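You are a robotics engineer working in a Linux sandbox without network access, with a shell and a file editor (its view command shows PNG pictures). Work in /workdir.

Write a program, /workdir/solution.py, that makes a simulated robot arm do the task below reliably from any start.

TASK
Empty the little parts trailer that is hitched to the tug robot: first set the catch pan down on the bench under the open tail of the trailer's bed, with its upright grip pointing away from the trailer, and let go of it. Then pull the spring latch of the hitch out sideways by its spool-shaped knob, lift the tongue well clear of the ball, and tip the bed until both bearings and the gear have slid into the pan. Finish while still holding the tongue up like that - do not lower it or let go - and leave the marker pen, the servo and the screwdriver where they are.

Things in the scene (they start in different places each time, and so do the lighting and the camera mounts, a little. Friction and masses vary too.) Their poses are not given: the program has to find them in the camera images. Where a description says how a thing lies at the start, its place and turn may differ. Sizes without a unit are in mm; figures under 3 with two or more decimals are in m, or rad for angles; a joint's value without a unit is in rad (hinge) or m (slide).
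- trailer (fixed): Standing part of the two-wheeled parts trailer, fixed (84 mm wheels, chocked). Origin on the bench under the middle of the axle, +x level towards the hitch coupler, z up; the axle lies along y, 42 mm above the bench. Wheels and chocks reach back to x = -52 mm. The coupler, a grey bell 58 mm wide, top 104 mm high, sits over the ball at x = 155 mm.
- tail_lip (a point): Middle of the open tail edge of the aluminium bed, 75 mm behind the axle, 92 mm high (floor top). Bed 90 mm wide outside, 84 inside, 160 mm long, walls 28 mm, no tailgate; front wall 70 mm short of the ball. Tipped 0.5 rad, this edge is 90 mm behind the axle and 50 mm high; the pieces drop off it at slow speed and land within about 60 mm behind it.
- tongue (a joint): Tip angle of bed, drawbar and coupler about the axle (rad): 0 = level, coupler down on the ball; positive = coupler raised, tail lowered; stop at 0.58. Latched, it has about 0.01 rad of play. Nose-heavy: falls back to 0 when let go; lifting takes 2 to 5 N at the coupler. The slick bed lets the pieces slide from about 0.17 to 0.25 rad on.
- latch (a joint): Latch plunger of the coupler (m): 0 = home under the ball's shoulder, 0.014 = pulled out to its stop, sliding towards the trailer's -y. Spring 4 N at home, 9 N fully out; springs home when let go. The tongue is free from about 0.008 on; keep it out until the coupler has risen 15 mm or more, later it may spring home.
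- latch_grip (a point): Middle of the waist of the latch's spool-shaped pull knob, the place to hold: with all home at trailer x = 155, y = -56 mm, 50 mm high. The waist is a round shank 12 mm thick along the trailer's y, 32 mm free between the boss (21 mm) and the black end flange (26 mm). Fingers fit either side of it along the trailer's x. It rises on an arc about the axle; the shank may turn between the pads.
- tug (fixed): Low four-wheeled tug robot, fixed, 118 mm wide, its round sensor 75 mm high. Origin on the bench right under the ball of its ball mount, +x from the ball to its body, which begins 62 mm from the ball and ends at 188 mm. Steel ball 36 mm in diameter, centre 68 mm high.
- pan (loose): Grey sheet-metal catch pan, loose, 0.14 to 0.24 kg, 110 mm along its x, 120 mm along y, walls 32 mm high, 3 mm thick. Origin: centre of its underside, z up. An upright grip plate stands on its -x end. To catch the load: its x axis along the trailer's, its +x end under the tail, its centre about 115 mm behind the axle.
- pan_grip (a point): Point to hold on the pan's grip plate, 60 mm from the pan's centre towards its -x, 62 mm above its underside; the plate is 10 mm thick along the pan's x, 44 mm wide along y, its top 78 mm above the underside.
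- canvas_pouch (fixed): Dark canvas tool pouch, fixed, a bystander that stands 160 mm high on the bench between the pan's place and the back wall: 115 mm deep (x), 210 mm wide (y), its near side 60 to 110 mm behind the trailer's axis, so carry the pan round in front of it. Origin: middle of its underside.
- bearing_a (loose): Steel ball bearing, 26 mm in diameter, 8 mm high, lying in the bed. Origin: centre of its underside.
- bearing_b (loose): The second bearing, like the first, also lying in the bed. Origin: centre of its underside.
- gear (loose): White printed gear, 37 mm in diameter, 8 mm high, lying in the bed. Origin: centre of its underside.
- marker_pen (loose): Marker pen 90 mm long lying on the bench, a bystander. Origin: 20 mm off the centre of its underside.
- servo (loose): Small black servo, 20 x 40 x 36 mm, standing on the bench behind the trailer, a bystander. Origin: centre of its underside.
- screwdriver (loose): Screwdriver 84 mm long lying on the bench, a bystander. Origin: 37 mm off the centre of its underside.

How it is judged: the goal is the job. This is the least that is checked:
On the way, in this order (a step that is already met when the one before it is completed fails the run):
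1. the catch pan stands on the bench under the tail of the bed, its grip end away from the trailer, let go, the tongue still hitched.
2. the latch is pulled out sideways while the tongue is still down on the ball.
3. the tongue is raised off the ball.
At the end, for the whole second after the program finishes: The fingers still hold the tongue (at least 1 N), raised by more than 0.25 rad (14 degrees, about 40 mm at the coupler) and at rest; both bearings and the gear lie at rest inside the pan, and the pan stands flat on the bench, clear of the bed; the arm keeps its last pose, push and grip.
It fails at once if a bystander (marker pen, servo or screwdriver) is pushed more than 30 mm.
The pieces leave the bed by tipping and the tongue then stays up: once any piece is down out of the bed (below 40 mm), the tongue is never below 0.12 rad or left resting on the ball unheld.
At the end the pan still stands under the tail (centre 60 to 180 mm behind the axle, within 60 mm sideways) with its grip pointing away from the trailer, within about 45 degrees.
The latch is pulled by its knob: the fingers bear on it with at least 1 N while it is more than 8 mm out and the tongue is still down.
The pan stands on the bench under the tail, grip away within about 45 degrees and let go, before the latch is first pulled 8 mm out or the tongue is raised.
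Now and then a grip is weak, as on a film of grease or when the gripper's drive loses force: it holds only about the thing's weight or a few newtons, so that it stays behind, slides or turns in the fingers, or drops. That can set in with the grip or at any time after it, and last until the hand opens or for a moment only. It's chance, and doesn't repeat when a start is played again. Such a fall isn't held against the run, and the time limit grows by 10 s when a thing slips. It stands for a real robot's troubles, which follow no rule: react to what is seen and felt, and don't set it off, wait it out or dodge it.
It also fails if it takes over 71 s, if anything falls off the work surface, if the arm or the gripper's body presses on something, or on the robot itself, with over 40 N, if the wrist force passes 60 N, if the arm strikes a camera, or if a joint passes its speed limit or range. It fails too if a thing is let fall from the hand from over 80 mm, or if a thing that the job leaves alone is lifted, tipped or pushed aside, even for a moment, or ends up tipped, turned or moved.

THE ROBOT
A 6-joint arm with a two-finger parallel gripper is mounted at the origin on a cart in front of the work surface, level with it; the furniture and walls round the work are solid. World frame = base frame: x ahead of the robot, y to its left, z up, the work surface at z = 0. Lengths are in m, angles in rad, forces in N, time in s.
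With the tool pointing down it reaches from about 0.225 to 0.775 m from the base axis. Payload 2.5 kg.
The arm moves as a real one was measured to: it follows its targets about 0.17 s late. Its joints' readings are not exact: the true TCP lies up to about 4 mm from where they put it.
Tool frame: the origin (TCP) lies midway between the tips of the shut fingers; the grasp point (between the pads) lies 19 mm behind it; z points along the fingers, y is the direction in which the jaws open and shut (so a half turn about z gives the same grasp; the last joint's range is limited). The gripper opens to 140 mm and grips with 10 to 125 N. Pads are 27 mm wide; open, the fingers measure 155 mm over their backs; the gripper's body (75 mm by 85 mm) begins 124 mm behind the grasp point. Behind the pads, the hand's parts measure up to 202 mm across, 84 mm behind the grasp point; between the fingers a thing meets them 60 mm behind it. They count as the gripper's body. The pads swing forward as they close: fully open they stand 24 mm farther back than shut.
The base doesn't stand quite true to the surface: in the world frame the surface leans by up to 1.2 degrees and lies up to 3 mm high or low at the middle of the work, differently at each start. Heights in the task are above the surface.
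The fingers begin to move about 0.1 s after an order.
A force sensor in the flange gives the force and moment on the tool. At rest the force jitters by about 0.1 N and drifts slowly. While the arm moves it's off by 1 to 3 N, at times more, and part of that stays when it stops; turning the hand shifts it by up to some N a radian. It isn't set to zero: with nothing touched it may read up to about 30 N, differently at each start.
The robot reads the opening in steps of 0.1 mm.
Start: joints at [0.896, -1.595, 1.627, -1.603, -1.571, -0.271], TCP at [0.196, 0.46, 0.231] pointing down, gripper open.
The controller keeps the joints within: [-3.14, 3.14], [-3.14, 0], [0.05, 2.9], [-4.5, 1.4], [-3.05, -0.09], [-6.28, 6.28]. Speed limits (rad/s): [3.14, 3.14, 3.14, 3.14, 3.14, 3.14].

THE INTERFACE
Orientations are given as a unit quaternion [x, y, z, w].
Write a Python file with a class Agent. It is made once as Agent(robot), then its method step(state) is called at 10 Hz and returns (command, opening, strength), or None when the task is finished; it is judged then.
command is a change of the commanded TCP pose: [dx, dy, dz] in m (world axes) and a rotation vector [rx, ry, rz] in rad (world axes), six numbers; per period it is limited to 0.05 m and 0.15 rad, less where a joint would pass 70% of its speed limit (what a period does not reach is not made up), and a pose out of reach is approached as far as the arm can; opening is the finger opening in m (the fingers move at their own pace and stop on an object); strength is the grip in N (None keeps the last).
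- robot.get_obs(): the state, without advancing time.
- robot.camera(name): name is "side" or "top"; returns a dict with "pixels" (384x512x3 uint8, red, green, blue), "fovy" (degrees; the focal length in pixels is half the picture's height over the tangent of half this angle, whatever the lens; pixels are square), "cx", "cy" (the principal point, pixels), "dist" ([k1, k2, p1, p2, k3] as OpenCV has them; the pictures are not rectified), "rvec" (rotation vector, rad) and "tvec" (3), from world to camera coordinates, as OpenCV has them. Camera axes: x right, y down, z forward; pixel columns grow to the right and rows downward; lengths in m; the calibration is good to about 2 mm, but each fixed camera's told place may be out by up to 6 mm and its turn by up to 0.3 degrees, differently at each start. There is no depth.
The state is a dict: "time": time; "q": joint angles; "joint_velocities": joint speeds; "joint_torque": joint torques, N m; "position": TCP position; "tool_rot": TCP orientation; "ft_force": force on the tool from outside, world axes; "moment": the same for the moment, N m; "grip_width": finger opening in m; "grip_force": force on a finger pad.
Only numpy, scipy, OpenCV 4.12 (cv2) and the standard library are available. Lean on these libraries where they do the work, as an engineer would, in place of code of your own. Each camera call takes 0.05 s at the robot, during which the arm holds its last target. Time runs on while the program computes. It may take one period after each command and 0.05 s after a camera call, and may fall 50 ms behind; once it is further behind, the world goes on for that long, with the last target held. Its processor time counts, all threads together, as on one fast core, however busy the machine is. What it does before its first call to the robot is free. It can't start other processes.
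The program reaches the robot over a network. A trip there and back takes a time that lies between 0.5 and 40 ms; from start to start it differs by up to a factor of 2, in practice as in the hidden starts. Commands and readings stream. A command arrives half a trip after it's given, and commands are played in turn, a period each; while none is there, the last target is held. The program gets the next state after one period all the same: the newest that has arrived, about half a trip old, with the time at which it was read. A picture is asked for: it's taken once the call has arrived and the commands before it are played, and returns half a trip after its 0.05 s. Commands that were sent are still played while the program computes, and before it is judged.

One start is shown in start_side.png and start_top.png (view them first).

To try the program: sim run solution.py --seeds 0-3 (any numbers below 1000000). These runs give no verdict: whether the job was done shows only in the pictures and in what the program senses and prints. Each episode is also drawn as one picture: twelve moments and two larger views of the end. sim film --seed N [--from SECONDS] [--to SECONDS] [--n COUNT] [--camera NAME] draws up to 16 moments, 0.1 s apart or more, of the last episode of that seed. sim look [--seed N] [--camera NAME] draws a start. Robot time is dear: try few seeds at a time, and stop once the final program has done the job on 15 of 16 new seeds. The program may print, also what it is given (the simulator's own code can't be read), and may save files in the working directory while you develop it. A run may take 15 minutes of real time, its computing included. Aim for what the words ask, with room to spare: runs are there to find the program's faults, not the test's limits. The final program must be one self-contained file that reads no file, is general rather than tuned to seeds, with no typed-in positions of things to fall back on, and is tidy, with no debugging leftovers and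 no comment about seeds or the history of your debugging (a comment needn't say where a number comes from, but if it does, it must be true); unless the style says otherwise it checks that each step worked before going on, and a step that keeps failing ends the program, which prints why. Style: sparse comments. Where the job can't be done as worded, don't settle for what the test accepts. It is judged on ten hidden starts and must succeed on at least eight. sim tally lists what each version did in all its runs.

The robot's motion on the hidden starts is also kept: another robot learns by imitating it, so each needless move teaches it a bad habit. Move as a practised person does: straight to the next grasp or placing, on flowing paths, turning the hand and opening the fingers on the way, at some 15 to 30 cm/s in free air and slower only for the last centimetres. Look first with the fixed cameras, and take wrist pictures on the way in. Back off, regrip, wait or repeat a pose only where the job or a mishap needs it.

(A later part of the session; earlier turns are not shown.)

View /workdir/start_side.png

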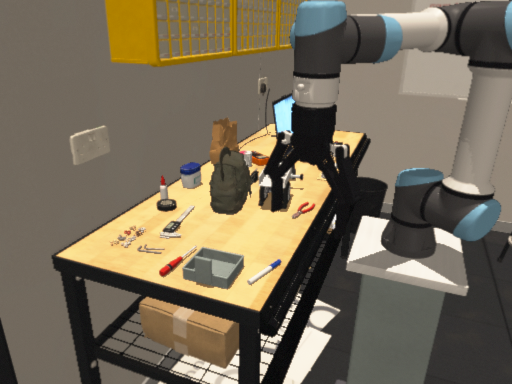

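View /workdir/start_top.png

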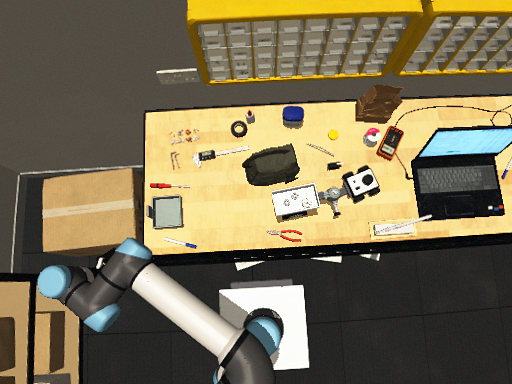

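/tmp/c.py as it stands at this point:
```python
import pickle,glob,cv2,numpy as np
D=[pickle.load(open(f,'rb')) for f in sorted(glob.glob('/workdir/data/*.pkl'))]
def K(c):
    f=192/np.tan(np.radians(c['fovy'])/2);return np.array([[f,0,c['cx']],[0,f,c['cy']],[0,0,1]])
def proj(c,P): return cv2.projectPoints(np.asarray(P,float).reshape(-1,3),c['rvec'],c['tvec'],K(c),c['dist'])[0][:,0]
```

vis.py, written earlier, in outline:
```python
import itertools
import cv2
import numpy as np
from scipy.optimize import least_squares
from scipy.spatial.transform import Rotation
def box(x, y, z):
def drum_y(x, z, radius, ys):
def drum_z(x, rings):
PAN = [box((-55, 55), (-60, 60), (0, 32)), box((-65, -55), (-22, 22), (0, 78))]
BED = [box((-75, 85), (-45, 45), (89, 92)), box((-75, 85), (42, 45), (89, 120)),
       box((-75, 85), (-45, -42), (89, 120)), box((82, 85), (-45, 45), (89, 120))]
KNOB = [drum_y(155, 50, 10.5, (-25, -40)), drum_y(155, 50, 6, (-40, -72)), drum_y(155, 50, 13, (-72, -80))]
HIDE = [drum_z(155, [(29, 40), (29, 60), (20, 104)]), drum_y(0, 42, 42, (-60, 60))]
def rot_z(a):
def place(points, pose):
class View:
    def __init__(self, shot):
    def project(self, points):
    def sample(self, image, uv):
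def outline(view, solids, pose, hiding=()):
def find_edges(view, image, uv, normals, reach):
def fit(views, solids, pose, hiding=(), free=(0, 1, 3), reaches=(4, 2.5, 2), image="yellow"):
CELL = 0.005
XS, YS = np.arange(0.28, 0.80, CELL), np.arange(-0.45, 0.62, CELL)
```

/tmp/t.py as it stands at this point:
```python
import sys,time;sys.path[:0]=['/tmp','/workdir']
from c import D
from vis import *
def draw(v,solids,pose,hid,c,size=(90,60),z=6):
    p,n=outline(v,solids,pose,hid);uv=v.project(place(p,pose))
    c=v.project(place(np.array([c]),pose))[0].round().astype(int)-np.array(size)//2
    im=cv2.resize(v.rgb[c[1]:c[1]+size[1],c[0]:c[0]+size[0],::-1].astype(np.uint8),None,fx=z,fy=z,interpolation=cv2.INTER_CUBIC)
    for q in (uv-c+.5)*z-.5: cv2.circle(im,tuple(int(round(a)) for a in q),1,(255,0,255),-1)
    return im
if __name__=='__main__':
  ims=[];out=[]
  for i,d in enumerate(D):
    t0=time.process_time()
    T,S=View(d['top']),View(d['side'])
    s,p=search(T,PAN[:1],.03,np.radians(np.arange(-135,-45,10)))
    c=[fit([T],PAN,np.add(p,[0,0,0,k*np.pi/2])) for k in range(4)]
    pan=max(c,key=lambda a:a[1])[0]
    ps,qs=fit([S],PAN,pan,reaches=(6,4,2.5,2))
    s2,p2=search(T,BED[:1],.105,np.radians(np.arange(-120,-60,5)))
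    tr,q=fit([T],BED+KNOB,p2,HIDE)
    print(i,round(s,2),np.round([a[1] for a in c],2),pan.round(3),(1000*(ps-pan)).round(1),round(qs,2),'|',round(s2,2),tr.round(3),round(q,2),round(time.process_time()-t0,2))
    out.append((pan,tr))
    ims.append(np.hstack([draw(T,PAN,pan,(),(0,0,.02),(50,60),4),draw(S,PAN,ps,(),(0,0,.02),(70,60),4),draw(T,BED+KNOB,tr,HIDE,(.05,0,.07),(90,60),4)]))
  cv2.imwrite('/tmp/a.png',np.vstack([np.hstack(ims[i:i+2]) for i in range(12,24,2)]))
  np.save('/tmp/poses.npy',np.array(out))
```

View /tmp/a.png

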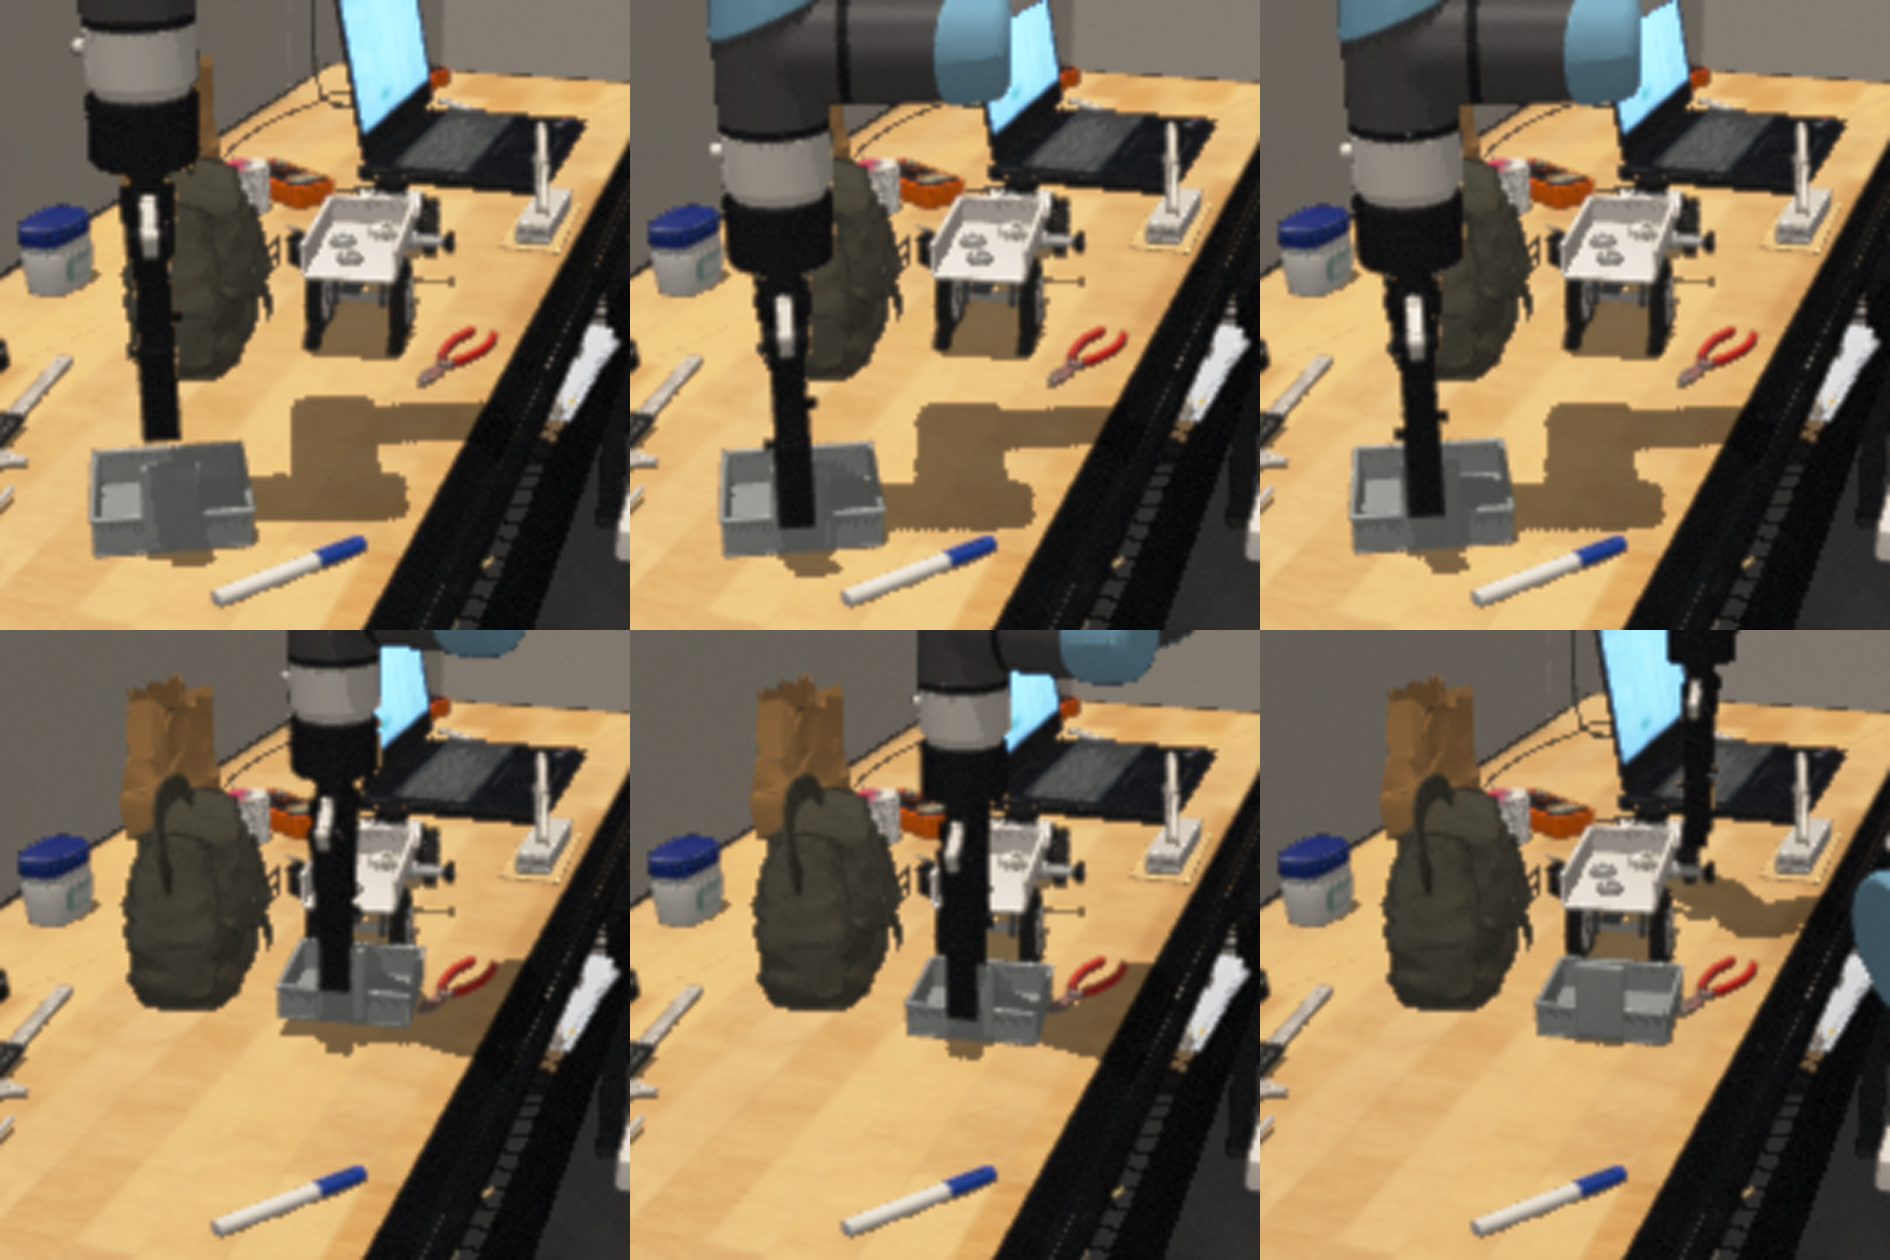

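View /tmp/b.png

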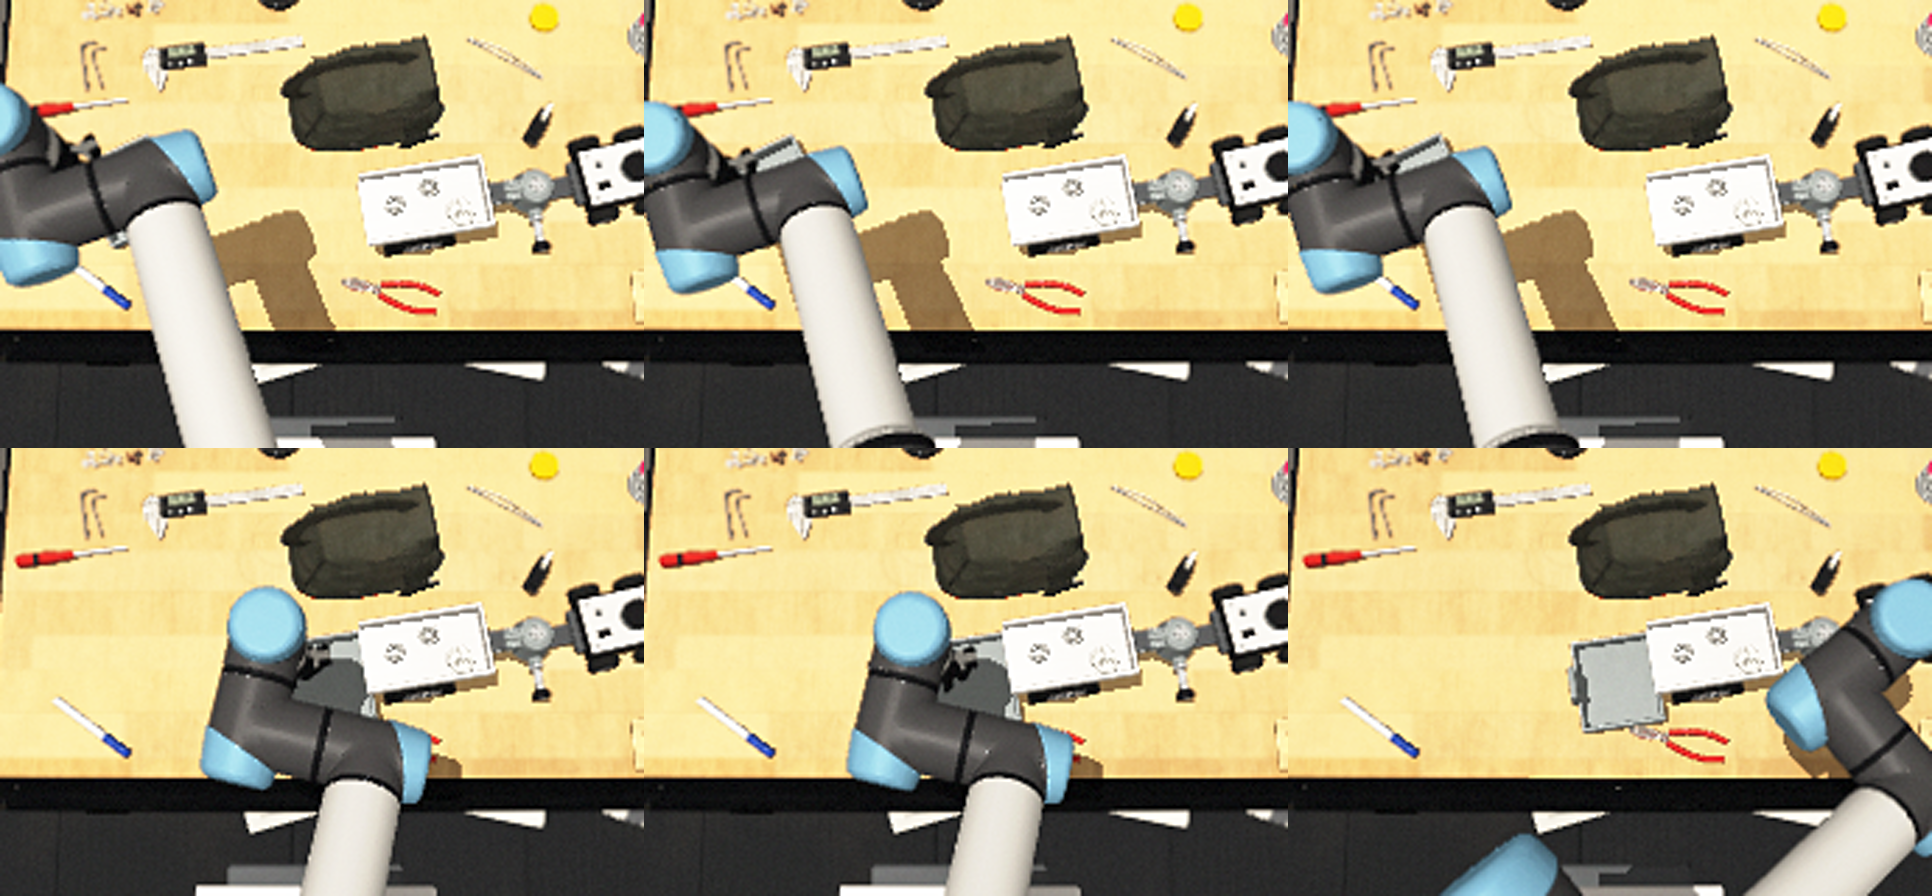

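```bash
cd /workdir; cat > /tmp/g.py <<'E'
import sys,pickle;sys.path[:0]=['/tmp','/workdir']
from c import D
from vis import *
from t import draw
po=np.load('/tmp/poses.npy')
out=[]
for z in (.05,.1):
  X,Y=np.meshgrid(np.arange(-100,230,.25),np.arange(80,-100,-.25))
  acc=0
  for d,(pan,tr) in zip(D,po):
    T=View(d['top']);g=np.stack([X,Y,0*X+z*1000],-1).reshape(-1,3)/1000
    acc=acc+T.sample(T.rgb,T.project(place(g,tr)).reshape(*X.shape,2))
  im=(acc/24)[...,::-1].astype(np.uint8).copy()
  for x in range(-100,230,10):
    for y in range(-100,80,10): cv2.circle(im,((x+100)*4,(80-y)*4),2 if x%50 or y%50 else 4,(255,0,255),-1)
  out.append(im)
cv2.imwrite('/tmp/a.png',np.vstack(out))
ims=[]
for n in('2530','1664'):
  L,P=pickle.load(open(f'/workdir/log/p_{n}.pkl','rb'))
  S=View(P['held']['side']);tr=P['pose'][1]
  ims.append(draw(S,BED+KNOB,tr,(),(0.02,0,.06),(70,70),13))
cv2.imwrite('/tmp/b.png',np.hstack(ims))
# world map
X,Y=np.meshgrid(np.arange(.75,.25,-.001),np.arange(.55,-.6,-.001),indexing='ij');acc=0
for d in D:
    T=View(d['top']);acc=acc+T.sample(T.rgb,T.project(np.stack([X,Y,0*X],-1)).reshape(*X.shape,2))
im=(acc/24)[...,::-1].astype(np.uint8).copy()
for pan,tr in po:
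    q=place(np.array([[-.173,-.06,0],[-.063,-.06,0],[-.063,.06,0],[-.173,.06,0]]),tr)
    cv2.polylines(im,[np.c_[(.55-q[:,1])*1000,(.75-q[:,0])*1000].astype(np.int32)],True,(255,0,0),1)
cv2.imwrite('/tmp/c.png',im)
E
python3 /tmp/g.py
```

View /tmp/a.png

View /tmp/b.png

View /tmp/c.png

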